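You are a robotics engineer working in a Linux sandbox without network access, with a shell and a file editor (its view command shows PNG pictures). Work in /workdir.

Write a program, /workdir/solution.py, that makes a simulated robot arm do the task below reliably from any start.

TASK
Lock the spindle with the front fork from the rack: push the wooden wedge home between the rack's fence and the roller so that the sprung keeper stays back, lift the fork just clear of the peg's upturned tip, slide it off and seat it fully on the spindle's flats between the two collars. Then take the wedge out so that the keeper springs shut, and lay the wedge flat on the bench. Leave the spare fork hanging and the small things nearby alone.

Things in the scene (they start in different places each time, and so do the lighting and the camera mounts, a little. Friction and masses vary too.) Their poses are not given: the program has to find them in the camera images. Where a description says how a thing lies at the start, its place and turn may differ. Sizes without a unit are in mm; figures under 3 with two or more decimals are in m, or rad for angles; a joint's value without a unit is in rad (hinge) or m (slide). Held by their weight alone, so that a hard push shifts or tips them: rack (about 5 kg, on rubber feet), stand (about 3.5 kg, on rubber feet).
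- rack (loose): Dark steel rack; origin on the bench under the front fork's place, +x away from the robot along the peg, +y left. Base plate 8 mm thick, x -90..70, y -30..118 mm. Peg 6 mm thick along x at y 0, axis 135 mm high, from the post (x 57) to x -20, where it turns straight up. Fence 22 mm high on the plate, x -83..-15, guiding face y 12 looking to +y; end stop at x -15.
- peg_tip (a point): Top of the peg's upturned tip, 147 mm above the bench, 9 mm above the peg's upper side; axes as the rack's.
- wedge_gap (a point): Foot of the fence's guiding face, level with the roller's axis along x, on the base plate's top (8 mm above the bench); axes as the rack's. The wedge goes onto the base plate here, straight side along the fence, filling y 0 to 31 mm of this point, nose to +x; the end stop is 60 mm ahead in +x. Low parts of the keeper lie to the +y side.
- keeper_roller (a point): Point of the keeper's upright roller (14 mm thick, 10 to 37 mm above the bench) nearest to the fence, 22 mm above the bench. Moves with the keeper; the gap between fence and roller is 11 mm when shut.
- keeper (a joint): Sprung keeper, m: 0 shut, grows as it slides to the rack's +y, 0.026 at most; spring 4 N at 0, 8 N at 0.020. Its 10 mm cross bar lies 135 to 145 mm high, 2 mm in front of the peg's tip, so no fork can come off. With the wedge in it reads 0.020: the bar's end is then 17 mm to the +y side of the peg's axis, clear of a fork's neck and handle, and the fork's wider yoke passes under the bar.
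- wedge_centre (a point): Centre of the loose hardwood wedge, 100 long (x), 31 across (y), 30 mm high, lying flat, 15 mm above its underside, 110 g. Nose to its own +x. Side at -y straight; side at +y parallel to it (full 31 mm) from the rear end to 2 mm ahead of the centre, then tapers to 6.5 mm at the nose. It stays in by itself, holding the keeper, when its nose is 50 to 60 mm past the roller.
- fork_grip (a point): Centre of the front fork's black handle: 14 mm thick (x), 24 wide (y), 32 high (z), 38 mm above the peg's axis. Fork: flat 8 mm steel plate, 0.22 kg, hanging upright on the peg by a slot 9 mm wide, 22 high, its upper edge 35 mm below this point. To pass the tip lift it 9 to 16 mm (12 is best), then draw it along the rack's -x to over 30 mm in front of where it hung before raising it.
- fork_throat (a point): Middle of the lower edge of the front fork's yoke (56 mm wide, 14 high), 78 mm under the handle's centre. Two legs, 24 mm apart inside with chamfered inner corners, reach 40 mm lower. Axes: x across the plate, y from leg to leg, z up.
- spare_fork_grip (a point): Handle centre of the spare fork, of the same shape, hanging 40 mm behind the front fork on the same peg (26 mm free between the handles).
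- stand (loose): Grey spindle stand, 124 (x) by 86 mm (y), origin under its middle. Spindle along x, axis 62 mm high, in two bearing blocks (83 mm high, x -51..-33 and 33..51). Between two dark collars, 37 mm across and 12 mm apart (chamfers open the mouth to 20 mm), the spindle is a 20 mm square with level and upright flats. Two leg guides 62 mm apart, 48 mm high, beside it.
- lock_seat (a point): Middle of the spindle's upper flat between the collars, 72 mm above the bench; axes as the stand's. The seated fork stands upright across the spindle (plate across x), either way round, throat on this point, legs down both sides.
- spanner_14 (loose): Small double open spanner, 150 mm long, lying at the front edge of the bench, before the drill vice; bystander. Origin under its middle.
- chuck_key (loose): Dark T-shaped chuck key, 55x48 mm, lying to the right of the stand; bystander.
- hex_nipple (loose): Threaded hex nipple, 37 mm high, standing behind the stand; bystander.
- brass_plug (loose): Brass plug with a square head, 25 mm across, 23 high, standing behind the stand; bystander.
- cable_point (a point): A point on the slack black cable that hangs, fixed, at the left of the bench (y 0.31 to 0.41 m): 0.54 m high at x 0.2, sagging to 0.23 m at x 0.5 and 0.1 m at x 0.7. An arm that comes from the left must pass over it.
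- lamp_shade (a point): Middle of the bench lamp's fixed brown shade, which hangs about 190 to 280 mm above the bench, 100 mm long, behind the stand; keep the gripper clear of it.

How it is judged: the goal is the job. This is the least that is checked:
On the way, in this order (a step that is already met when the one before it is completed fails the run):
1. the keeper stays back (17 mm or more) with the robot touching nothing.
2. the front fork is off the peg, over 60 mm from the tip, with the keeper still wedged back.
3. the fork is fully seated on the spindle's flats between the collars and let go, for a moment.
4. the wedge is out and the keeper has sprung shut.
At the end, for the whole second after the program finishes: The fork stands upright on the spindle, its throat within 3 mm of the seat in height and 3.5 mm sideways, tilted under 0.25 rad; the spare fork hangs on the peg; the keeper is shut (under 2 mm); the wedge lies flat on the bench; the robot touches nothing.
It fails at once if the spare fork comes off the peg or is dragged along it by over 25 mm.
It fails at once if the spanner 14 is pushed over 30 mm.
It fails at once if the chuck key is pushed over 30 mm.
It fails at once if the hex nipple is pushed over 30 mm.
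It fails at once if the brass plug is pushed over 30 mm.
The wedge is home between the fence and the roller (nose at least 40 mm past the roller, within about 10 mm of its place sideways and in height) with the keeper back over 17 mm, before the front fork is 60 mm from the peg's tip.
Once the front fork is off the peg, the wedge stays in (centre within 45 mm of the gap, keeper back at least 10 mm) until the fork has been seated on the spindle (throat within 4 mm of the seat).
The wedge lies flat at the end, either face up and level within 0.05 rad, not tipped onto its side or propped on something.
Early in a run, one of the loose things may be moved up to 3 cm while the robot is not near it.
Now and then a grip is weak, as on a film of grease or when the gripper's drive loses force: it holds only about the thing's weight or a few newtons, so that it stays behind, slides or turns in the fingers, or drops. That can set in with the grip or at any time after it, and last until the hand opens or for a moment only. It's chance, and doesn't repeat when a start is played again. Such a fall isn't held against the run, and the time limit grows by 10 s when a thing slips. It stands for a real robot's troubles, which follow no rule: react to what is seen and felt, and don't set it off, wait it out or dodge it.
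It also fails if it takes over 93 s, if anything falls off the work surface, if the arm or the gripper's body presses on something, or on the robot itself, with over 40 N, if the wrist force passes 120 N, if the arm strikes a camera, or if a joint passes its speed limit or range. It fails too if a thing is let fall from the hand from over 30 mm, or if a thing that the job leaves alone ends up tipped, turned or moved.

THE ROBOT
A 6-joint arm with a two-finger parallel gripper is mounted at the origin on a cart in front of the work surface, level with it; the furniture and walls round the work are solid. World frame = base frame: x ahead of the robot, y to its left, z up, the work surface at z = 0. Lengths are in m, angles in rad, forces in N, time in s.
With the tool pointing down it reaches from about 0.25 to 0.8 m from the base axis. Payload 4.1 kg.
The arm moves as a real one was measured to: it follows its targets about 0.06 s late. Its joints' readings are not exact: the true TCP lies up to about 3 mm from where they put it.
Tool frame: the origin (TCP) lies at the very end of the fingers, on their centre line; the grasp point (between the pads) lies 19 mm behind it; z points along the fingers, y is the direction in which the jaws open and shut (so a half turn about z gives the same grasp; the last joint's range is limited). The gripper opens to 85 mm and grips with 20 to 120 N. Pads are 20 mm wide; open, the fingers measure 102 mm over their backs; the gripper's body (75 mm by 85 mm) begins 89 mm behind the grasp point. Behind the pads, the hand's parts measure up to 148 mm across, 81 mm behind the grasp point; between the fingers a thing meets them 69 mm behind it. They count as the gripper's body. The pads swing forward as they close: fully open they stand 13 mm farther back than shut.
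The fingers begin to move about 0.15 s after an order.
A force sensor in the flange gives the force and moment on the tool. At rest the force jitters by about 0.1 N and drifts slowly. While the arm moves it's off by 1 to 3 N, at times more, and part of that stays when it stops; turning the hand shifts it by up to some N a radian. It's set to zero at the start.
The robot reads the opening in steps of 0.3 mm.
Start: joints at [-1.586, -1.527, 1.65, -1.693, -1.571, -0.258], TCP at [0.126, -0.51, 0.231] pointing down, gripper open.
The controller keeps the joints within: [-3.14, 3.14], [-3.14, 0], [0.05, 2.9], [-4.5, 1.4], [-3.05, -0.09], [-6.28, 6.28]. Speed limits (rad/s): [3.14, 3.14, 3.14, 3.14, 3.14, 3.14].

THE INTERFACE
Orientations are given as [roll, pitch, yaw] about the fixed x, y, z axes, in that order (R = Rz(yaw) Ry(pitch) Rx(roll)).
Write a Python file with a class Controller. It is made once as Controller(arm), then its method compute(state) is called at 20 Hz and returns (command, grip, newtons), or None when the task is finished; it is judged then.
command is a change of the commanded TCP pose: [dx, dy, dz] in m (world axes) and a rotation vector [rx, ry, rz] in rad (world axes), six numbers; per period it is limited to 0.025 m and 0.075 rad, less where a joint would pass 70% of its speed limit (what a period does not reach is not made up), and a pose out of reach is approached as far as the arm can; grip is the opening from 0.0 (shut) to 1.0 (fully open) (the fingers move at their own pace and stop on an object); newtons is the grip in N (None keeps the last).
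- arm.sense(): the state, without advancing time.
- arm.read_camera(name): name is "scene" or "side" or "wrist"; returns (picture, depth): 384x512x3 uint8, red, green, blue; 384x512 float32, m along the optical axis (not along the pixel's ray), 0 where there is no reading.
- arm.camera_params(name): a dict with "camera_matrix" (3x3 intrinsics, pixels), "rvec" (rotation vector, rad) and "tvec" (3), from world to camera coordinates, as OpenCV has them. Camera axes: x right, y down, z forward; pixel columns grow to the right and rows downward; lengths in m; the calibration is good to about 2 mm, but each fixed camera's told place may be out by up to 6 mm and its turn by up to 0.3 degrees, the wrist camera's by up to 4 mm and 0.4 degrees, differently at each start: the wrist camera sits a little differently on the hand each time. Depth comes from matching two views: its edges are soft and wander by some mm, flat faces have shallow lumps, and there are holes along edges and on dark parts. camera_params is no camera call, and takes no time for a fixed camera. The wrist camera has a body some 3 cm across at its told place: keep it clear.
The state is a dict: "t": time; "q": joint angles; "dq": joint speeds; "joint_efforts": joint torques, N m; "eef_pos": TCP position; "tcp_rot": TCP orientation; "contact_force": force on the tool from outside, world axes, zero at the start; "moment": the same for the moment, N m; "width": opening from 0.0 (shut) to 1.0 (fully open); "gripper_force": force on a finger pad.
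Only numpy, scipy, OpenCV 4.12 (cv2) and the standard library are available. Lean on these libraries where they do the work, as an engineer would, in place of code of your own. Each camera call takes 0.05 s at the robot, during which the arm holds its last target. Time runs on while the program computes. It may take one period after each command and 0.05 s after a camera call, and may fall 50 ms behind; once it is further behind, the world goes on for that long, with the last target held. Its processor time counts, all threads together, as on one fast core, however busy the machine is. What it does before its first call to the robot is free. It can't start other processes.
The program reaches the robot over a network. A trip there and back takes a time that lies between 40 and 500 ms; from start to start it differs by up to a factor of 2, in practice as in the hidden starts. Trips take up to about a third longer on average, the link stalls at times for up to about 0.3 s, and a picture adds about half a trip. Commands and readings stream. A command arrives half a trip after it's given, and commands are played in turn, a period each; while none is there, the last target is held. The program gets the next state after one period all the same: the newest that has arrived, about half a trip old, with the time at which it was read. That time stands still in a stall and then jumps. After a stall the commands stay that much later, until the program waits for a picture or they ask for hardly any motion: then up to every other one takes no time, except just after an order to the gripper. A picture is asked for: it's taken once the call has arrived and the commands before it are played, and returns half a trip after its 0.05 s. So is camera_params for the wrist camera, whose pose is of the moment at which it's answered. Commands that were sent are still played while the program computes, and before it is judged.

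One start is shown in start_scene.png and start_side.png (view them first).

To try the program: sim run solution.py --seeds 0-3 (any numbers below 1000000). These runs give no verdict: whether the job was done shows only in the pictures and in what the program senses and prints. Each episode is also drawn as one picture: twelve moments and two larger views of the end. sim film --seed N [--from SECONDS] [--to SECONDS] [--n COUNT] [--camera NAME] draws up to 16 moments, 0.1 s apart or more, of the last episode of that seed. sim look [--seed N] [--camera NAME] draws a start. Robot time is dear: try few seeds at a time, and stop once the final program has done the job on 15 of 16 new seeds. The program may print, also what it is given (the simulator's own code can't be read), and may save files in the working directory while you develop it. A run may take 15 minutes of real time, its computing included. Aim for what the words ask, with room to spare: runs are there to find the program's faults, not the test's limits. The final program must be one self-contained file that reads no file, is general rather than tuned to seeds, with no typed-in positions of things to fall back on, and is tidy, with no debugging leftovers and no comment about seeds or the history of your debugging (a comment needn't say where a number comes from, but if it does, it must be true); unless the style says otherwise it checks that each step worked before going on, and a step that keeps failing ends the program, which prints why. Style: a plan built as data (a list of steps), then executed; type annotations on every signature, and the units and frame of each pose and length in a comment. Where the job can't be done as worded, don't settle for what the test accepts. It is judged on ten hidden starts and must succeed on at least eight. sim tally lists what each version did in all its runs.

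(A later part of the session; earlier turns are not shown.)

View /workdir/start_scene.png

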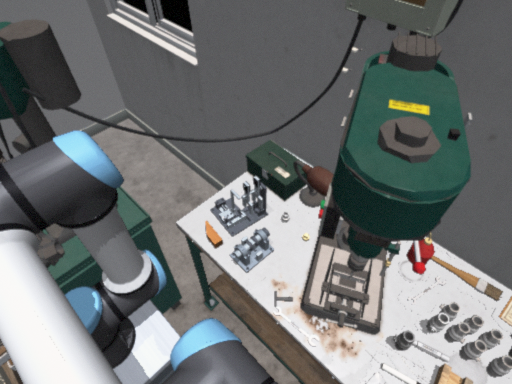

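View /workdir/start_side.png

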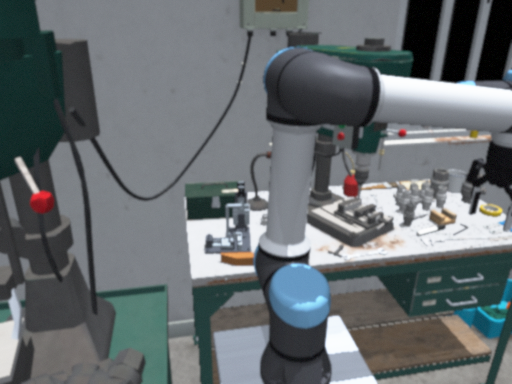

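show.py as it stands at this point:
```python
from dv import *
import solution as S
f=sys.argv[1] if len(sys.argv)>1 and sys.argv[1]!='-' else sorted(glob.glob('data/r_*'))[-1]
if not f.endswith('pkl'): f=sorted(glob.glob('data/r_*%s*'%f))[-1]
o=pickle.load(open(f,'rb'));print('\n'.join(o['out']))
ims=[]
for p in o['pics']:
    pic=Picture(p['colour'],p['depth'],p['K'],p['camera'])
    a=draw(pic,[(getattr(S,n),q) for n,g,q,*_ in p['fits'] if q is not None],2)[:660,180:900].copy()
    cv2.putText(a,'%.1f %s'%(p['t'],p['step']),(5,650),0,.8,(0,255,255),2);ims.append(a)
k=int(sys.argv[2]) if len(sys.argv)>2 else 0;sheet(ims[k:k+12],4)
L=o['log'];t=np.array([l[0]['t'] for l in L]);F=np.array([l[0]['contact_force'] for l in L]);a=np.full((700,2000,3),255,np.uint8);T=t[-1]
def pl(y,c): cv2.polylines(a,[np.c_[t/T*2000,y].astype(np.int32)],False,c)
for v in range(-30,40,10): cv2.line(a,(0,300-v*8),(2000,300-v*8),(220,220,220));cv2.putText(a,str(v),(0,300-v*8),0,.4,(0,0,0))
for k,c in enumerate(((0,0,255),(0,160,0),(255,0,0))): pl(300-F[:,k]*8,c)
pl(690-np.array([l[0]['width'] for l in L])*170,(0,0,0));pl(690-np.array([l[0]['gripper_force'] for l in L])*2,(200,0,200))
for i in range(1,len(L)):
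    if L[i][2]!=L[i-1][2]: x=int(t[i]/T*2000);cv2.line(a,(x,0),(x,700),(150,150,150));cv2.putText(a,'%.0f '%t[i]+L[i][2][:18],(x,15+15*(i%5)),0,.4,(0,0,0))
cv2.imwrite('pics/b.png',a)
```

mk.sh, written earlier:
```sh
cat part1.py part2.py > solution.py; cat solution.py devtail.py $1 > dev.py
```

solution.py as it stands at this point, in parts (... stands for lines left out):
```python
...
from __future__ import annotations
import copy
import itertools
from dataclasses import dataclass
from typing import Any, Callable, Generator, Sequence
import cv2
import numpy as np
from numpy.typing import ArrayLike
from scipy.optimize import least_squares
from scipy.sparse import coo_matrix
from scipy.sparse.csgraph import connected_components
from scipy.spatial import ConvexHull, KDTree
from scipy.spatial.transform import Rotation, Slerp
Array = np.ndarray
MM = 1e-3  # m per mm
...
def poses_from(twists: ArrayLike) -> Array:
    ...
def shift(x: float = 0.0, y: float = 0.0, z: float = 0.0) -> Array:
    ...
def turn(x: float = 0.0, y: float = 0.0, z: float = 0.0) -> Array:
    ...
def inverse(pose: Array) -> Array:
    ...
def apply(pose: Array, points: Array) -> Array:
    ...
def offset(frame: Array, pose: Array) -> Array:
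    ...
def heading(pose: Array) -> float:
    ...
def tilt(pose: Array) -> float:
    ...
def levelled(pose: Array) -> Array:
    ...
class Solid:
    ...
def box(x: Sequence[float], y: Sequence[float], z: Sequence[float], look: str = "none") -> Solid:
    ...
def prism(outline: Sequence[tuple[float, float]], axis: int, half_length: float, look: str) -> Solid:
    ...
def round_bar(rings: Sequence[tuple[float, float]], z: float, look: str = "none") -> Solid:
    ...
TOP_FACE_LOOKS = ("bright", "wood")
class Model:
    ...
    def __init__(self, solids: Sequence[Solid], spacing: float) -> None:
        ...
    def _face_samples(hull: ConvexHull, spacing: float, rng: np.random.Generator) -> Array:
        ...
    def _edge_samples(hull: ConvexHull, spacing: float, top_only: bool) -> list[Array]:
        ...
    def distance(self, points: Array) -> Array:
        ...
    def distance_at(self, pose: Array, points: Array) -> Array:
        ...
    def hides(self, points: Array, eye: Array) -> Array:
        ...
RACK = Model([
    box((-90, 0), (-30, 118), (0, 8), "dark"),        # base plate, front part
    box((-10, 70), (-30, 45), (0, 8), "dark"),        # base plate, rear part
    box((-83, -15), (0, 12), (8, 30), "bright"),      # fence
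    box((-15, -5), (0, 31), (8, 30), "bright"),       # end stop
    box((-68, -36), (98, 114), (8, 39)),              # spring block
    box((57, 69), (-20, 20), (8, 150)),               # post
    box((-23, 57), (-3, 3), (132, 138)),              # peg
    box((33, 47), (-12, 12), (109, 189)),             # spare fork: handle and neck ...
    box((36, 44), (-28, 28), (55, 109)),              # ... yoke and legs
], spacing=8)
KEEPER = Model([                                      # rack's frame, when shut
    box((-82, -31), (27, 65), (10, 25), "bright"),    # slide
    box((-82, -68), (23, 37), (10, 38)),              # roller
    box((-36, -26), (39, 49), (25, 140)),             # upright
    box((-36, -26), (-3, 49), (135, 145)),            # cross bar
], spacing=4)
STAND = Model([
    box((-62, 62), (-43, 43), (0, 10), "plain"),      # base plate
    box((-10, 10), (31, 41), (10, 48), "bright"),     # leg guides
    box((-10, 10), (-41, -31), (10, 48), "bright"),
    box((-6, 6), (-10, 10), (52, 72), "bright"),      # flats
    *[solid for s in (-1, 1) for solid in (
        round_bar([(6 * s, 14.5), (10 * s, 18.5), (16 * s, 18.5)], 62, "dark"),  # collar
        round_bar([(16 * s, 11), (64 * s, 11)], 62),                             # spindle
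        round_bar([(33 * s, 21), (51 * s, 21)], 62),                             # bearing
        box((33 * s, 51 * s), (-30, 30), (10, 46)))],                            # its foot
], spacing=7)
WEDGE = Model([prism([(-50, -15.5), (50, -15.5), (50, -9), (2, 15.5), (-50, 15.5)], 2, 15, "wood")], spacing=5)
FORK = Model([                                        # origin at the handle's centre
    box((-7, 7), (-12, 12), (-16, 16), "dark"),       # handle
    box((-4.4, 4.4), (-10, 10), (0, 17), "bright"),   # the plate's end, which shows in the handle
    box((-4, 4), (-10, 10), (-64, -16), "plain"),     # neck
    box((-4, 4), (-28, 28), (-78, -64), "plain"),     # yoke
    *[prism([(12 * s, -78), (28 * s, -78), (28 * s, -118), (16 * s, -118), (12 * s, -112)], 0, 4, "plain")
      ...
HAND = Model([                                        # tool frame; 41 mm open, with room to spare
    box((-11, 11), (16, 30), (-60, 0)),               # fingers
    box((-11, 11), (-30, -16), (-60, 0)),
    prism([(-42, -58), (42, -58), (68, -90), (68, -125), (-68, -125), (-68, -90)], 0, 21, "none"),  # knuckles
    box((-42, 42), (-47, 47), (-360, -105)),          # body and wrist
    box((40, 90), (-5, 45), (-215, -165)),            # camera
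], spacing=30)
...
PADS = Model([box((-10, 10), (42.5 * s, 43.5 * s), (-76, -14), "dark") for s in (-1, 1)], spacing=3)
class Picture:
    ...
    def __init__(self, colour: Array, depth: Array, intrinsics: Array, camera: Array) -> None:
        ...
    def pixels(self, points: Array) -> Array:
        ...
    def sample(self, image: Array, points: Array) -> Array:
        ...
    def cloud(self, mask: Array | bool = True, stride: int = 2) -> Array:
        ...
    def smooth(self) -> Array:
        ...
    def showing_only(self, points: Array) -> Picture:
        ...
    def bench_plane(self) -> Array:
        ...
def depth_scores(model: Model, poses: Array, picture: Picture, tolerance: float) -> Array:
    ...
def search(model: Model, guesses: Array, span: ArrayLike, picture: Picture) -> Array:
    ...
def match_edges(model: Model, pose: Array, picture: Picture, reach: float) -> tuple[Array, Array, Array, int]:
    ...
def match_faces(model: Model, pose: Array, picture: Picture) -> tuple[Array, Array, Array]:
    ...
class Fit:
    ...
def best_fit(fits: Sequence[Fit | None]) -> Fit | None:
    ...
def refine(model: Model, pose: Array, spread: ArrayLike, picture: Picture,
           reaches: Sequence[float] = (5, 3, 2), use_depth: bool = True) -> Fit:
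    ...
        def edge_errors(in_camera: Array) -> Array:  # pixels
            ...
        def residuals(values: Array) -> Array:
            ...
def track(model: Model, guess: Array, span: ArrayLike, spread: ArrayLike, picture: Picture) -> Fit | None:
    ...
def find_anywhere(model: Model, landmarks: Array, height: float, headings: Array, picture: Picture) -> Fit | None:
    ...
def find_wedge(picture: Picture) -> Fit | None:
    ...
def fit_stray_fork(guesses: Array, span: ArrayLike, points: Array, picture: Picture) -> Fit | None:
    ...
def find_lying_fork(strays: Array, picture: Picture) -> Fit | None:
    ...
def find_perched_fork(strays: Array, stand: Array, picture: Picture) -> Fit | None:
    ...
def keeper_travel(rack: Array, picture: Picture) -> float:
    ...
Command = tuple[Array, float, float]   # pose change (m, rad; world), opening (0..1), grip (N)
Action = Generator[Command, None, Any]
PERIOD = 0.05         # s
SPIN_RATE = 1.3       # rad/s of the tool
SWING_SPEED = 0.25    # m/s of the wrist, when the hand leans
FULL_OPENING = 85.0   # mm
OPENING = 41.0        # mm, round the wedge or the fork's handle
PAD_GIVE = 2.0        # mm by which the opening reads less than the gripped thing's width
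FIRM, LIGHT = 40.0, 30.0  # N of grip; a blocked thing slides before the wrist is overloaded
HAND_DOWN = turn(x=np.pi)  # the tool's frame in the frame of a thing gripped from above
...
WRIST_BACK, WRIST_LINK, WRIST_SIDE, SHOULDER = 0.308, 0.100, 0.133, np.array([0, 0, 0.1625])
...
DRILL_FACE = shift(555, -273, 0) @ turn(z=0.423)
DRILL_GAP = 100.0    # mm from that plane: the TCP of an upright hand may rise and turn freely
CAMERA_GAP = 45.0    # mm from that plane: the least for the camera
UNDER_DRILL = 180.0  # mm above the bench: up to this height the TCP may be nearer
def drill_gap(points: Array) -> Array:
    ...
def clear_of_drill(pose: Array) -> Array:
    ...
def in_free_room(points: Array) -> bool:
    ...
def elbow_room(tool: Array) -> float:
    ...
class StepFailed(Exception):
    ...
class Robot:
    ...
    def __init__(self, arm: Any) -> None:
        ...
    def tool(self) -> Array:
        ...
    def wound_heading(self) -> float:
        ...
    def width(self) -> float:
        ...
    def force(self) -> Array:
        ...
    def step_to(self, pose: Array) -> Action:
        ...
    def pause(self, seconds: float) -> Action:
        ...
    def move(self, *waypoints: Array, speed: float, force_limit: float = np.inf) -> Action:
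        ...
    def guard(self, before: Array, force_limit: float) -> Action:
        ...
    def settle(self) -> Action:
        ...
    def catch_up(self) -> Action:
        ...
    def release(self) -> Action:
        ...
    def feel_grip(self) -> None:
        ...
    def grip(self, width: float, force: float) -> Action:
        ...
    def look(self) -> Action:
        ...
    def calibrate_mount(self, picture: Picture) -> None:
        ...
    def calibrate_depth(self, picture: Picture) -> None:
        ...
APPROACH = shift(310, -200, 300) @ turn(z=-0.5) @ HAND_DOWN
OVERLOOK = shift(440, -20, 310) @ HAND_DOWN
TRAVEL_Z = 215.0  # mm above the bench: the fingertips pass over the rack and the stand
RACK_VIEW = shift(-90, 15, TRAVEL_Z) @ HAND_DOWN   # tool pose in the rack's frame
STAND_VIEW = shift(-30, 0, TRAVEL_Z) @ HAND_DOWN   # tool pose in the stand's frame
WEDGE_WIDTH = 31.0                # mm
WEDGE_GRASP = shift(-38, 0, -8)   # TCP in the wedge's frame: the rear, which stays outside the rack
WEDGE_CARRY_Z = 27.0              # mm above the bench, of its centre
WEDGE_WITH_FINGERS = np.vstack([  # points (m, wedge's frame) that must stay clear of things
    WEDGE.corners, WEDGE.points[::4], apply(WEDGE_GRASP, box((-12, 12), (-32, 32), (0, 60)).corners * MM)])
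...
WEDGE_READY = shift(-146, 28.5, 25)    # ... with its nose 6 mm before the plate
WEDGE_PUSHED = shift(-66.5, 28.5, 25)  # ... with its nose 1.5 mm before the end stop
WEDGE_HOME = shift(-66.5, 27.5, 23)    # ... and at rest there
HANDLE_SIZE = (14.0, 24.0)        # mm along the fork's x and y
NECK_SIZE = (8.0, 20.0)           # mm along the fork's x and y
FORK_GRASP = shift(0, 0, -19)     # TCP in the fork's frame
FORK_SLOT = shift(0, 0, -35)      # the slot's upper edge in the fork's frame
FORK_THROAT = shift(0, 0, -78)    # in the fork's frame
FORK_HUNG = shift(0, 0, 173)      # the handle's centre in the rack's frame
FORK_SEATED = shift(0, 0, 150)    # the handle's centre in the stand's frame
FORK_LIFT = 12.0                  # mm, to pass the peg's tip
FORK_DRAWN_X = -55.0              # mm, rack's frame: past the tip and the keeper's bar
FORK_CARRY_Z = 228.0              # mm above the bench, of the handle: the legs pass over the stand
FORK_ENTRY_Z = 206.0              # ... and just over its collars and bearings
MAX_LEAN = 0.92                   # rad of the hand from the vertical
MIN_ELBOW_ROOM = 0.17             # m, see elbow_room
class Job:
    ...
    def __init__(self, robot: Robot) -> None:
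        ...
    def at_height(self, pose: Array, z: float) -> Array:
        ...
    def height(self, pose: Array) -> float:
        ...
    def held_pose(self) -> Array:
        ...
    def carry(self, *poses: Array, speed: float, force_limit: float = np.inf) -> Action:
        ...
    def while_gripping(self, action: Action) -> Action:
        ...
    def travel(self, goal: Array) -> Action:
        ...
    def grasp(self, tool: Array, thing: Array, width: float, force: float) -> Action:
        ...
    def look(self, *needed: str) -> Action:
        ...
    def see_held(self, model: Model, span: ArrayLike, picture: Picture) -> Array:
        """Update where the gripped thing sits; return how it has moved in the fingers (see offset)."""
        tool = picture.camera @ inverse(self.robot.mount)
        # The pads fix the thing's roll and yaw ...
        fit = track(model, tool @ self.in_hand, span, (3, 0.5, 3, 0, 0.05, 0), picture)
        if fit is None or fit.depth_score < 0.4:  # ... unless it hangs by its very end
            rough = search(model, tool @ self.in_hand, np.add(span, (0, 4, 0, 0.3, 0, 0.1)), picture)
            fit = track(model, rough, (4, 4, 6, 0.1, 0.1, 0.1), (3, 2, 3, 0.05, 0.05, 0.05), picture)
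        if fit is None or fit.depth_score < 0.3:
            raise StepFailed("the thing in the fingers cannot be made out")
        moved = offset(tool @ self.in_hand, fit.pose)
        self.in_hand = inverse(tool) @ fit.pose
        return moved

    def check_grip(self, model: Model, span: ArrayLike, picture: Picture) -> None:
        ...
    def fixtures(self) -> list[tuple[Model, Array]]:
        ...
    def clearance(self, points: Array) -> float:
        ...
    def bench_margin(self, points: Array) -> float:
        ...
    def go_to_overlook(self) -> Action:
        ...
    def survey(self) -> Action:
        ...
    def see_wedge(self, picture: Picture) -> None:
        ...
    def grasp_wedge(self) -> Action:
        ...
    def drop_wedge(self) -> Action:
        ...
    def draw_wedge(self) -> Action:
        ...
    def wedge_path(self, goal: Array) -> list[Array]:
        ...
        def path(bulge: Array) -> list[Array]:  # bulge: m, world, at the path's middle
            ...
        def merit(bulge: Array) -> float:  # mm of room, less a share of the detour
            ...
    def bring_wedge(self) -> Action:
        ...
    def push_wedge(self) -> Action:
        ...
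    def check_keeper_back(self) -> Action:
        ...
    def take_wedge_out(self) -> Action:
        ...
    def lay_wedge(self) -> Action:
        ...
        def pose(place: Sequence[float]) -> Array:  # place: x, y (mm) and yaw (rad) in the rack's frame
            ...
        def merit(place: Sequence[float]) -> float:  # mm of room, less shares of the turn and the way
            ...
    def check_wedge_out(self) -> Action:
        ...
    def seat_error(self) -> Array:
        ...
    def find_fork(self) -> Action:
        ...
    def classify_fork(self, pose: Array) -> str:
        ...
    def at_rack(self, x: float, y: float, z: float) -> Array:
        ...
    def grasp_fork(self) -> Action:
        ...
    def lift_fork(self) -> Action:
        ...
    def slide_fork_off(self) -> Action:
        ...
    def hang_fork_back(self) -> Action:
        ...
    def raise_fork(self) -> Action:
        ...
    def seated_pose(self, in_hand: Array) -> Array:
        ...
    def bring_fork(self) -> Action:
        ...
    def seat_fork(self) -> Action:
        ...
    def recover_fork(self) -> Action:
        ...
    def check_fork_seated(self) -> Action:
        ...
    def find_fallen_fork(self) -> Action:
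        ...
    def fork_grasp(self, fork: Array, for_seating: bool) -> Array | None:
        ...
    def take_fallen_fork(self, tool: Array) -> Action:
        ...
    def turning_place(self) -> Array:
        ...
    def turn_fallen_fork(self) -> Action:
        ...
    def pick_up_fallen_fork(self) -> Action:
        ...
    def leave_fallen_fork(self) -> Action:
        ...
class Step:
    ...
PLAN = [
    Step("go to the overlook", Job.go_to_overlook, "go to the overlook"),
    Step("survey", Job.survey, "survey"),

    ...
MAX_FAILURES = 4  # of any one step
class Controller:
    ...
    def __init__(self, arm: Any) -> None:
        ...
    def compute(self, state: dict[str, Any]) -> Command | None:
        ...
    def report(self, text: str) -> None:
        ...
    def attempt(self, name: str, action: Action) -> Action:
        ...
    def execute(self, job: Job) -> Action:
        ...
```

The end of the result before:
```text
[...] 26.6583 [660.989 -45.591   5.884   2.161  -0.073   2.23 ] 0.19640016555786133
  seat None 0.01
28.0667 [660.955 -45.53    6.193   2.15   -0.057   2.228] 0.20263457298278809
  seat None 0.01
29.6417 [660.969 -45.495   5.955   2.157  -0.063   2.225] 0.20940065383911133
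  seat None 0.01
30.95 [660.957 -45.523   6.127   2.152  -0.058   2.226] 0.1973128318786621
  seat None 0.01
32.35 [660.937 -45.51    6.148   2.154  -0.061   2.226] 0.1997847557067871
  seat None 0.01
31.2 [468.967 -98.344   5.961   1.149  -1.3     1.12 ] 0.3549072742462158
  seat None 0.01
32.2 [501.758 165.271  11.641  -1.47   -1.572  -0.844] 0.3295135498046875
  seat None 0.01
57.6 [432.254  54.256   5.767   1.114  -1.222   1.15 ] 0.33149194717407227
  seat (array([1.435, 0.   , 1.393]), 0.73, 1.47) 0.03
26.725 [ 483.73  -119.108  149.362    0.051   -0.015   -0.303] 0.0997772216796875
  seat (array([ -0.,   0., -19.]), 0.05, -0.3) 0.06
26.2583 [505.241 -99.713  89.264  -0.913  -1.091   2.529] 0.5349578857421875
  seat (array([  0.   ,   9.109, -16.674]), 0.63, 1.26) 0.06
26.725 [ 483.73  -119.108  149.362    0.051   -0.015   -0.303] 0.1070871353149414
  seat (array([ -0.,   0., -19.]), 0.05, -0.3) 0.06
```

```bash
cd /workdir && python3 - <<'E'
def edit(fn, pairs):
    s=open(fn).read()
    for a,b in pairs:
        assert s.count(a)==1,(s.count(a),a)
        s=s.replace(a,b)
    open(fn,'w').write(s)
s=open('/workdir/part2.py').read()
def between(a,b): i=s.index(a); return s[i:s.index(b,i)]
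edit('/workdir/part2.py',[
(between('''        """Update where the gripped thing sits''','            fit = track(model, rough'),'''        """Update where the gripped thing sits; return how it has moved in the fingers (see offset).

        span is given for jaws along the thing's y; x and y are swapped if they are along its x.
        """
        tool = picture.camera @ inverse(self.robot.mount)
        axes = [0, 1, 2, 3, 4, 5] if abs(self.in_hand[1, 0]) < 0.8 else [1, 0, 2, 4, 3, 5]
        # The thing can only slide and turn in the pads' plane ...
        fit = track(model, tool @ self.in_hand, np.take(span, axes), np.take((3, 0.5, 3, 0, 0.05, 0), axes), picture)
        if fit is None or fit.depth_score < 0.4:  # ... unless it hangs by its very end
            rough = search(model, tool @ self.in_hand, np.add(span, (0, 4, 0, 0.3, 0, 0.1))[axes], picture)
'''),
])
E
sh mk.sh inj.py
echo '("raise the fork",0.0,0.35,30)' > inject.txt; sim run dev.py --seeds 24
echo '("slide the fork off",0.1,0.3,26)' > inject.txt; sim run dev.py --seeds 23; sh mk.sh
```

```text
seed 24: ran (59.33 s, 3.37 s of it while the program computed)
  peaks (forces smoothed over 0.04 s; joint_speed as a share of its limit): {'wrist_N': 15.67, 'joint_speed': 0.49}
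  printed:
    23.7 s: 'raise the fork' failed: it has slipped out of the fingers
    49.5 s: 'take the wedge out' failed: it has slipped 7 mm in the fingers
    57.6 s: done: the spindle is locked, the keeper is shut and the wedge is on the bench
    /workdir/data/r_224630_3373.pkl
seed 24 drawn, picture: /workdir/pics/film_40_24.png
1 run
seed 23: ran (46.68 s, 2.41 s of it while the program computed)
  peaks (forces smoothed over 0.04 s; joint_speed as a share of its limit): {'wrist_N': 14.67, 'joint_speed': 0.47}
  printed:
    20.8 s: 'slide the fork off' failed: the grip has gone weak
    45.0 s: done: the spindle is locked, the keeper is shut and the wedge is on the bench
    /workdir/data/r_224691_3393.pkl
seed 23 drawn, picture: /workdir/pics/film_41_23.png
1 run
```

```bash
cd /workdir && python3 show.py 3393 5 | sed -n '42,75p'; python3 show.py 3373 6 | sed -n '42,200p'
```

View /workdir/pics/a.png

View /workdir/pics/film_40_24.png

```text
16.9 grasp the fork
19.4 lift the fork
  look t=20.4 dev [-0.1  -0.01  0.18] F [-4.13  3.54 -2.43] w 22.3 scale 0.9950 z -0.8
     FORK [-0.16  0.17 -0.48 -0.    0.33  0.  ] d 0.68 n 145 e 0.88
20.4 slide the fork off
20.8 s: 'slide the fork off' failed: the grip has gone weak
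  look t=21.2 dev [ 0.08 -0.04 -0.25] F [-3.22  3.58  3.15] w 21.6 scale 0.9950 z -0.8
     FORK [  6.87  -0.06 -12.91   0.     0.58   0.  ] d 0.63 n 126 e 0.76
22.1 find the fork
  look t=23.2 dev [-0.01 -0.01 -0.04] F [-3.15  3.53 -0.04] w 41.1 scale 0.9950 z -0.8
     RACK [ 0.05  0.03 -0.05  0.    0.   -0.02] d 0.27 n 133 e 0.93
     STAND [ 0.    0.11 -0.06  0.    0.    0.01] d 0.36 n 106 e 0.93
     FORK [-5.29 -0.98 -0.4  -1.02  0.18 -2.62] d 0.36 n 112 e 0.88
23.2 grasp the fork
25.5 lift the fork
  look t=26.4 dev [-0.1  -0.    0.18] F [-4.33  3.   -2.62] w 22.3 scale 0.9950 z -0.8
     FORK [ 0.05  0.02 -0.47  0.    0.54 -0.  ] d 0.64 n 133 e 0.83
26.4 slide the fork off
  look t=28.4 dev [-0.11 -0.    0.17] F [-2.98  3.16 -1.72] w 22.3 scale 0.9950 z -0.8
     FORK [-0.02 -0.11 -0.    0.   -0.06  0.  ] d 0.61 n 137 e 0.85
28.4 raise the fork
29.4 bring the fork to the stand
  look t=30.8 dev [-0.09 -0.03  0.13] F [-3.73  3.88 -1.37] w 22.3 scale 0.9950 z -0.8
     RACK [-0.64  0.74  0.36  0.    0.    0.2 ] d 0.40 n 124 e 0.87
     STAND [ 0.04 -0.74  0.41  0.    0.    0.05] d 0.25 n 80 e 0.84
     FORK [ 0.09  0.07  0.23 -0.    0.16  0.  ] d 0.63 n 134 e 0.83
30.8 seat the fork
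33.7 check the fork is seated
  look t=34.7 dev [-0.01  0.   -0.02] F [-3.75  3.11  0.1 ] w 41.1 scale 0.9950 z -0.8
     RACK [-0.18  0.02  0.15  0.    0.    0.08] d 0.36 n 114 e 0.88
     STAND [-0.18 -0.08 -0.04  0.    0.    0.13] d 0.29 n 92 e 0.87
     FORK [ 0.68 -0.08 -0.92  0.04  0.27 -0.98] d 0.46 n 126 e 0.87
34.7 grasp the wedge again
  look t=36.4 dev [-0.01  0.    0.01] F [-4.13  3.19  0.16] w 41.1 scale 0.9950 z -0.8
17.0 grasp the fork
19.5 lift the fork
  look t=20.6 dev [-0.13 -0.02  0.25] F [ 0.06 -2.22 -2.54] w 22.3 scale 1.0007 z -0.9
     FORK [-0.31  0.21 -0.6  -0.    0.38 -0.  ] d 0.60 n 123 e 0.80
20.6 slide the fork off
  look t=22.9 dev [-0.14 -0.03  0.23] F [ 1.01 -1.42 -2.46] w 22.3 scale 1.0007 z -0.9
     FORK [-0.04  0.   -0.1   0.   -0.08 -0.  ] d 0.55 n 117 e 0.73
22.9 raise the fork
23.7 s: 'raise the fork' failed: it has slipped out of the fingers
24.3 find the fork
  look t=25.3 dev [-0.   -0.   -0.01] F [ 0.61 -2.08 -0.06] w 41.1 scale 1.0007 z -0.9
     RACK [-0.04 -0.03  0.03  0.    0.   -0.03] d 0.44 n 139 e 0.95
     STAND [-0.12 -0.1  -0.18  0.    0.    0.14] d 0.29 n 90 e 0.93
     FORK None
  look t=26.8 dev [-0.01  0.01 -0.02] F [ 0.91 -1.73  0.27] w 41.1 scale 1.0007 z -0.9
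     RACK [-0.2  -0.24  0.47  0.    0.    0.18] d 0.39 n 127 e 0.95
     STAND [-0.56 -0.25  0.33  0.    0.   -0.04] d 0.34 n 113 e 0.94
26.8 turn the fallen fork
26.8 pick up the fallen fork
33.5 bring the fork to the stand
  look t=35.5 dev [0.32 0.05 0.16] F [ 0.81  1.69 -2.38] w 20.8 scale 1.0007 z -0.9
     RACK [1.04 0.18 0.19 0.   0.   0.25] d 0.35 n 122 e 0.93
     STAND [ 0.59 -0.54  0.71  0.    0.   -0.42] d 0.34 n 79 e 0.88
     FORK [-1.07  0.2   0.4   0.   -0.55 -0.  ] d 0.64 n 204 e 0.82
35.5 seat the fork
38.5 check the fork is seated
  look t=42.3 dev [-0. -0. -0.] F [ 1.02 -1.8  -0.02] w 41.1 scale 1.0007 z -0.9
     RACK [-1.07 -0.12 -0.38  0.    0.   -0.26] d 0.43 n 133 e 0.97
     STAND [-0.37 -0.15 -0.51  0.    0.    0.2 ] d 0.34 n 105 e 0.98
     FORK [-1.24  0.65 -0.77  0.67  0.05  0.65] d 0.45 n 134 e 0.91
42.3 grasp the wedge again
  look t=44.1 dev [-0.   -0.    0.01] F [-0.11 -1.38  0.03] w 41.1 scale 1.0007 z -0.9
     RACK [-0.18  0.45 -0.45  0.    0.   -0.17] d 0.38 n 142 e 0.96
     STAND [ 0.09  1.04 -0.37  0.    0.    0.02] d 0.48 n 82 e 0.93
     WEDGE [ 3.14  1.51 -0.67  0.    0.   -1.71] d 0.82 n 89 e 1.00
     WEDGE [-3.33 -1.4  -0.29  0.    0.   -1.32] d 0.69 n 51 e 0.64
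     WEDGE [-18.38  -1.63  -0.26   0.     0.    -1.32] d 0.71 n 49 e 0.60
     WEDGE [-0.12 -0.38  0.66 -0.12 -0.72 -0.04] d 0.82 n 89 e 1.00
     WEDGE [ 0.07 -0.01  0.07 -0.09 -0.69 -0.05] d 0.81 n 89 e 1.00
46.6 take the wedge out
  look t=49.5 dev [-0.05 -0.01  0.01] F [-0.06 -1.31 -0.64] w 27.9 scale 1.0010 z -1.1
     RACK [0.39 0.14 0.09 0.   0.   0.13] d 0.12 n 51 e 0.84
     STAND [-0.06  0.71  0.4   0.    0.   -0.01] d 0.33 n 40 e 0.73
     WEDGE [-2.22 -0.03 -6.78  0.    4.27  0.  ] d 0.84 n 70 e 0.84
49.5 s: 'take the wedge out' failed: it has slipped 7 mm in the fingers
50.1 grasp the wedge again
  look t=51.1 dev [ 0.    0.   -0.01] F [ 0.1  -1.03 -0.97] w 41.1 scale 1.0010 z -1.1
     RACK [-0.39 -0.27 -0.    0.    0.   -0.09] d 0.26 n 85 e 1.00
     STAND [-0.51 -0.17  0.04  0.    0.    0.04] d 0.51 n 82 e 0.83
     WEDGE [ 1.58  4.25 -0.59  0.    0.   -1.77] d 0.85 n 89 e 1.00
     WEDGE None
     WEDGE None
     WEDGE [ 0.25  0.12 -3.32  0.11 -0.88 -0.13] d 0.85 n 89 e 1.00
     WEDGE [ 0.17 -0.03  0.09 -0.1  -0.85 -0.05] d 0.83 n 89 e 1.00
53.7 take the wedge out
  look t=54.2 dev [ 0.04  0.04 -0.27] F [-5.45 -1.17 11.3 ] w 28.7 scale 1.0010 z -1.1
     RACK [ 0.27  0.12 -0.48  0.    0.   -0.08] d 0.15 n 54 e 0.95
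     STAND [0.55 0.87 0.1  0.   0.   0.18] d 0.25 n 36 e 0.72
     WEDGE [-0.61  0.15 -0.66  0.   -0.39 -0.  ] d 0.81 n 79 e 0.98
54.2 lay the wedge down
56.1 check the wedge is out
  look t=57.6 dev [-0.    0.    0.01] F [ 0.02 -1.66 -0.42] w 41.1 scale 1.0010 z -1.1
     RACK [-0.37 -0.09  0.51  0.    0.    0.06] d 0.49 n 135 e 0.97
     STAND [ 0.43 -0.01 -0.06  0.    0.   -0.57] d 0.36 n 90 e 0.95
     WEDGE [ 2.59  4.87 -0.49  0.    0.   -1.66] d 0.75 n 86 e 1.00
     WEDGE None
     WEDGE None
     WEDGE [ 0.55  0.02 -0.53 -0.04 -0.93  0.16] d 0.78 n 85 e 1.00
     WEDGE [ 0.07  0.02  0.14 -0.05 -0.95 -0.02] d 0.78 n 85 e 1.00
     keeper 0.2
57.6 s: done: the spindle is locked, the keeper is shut and the wedge is on the bench
```

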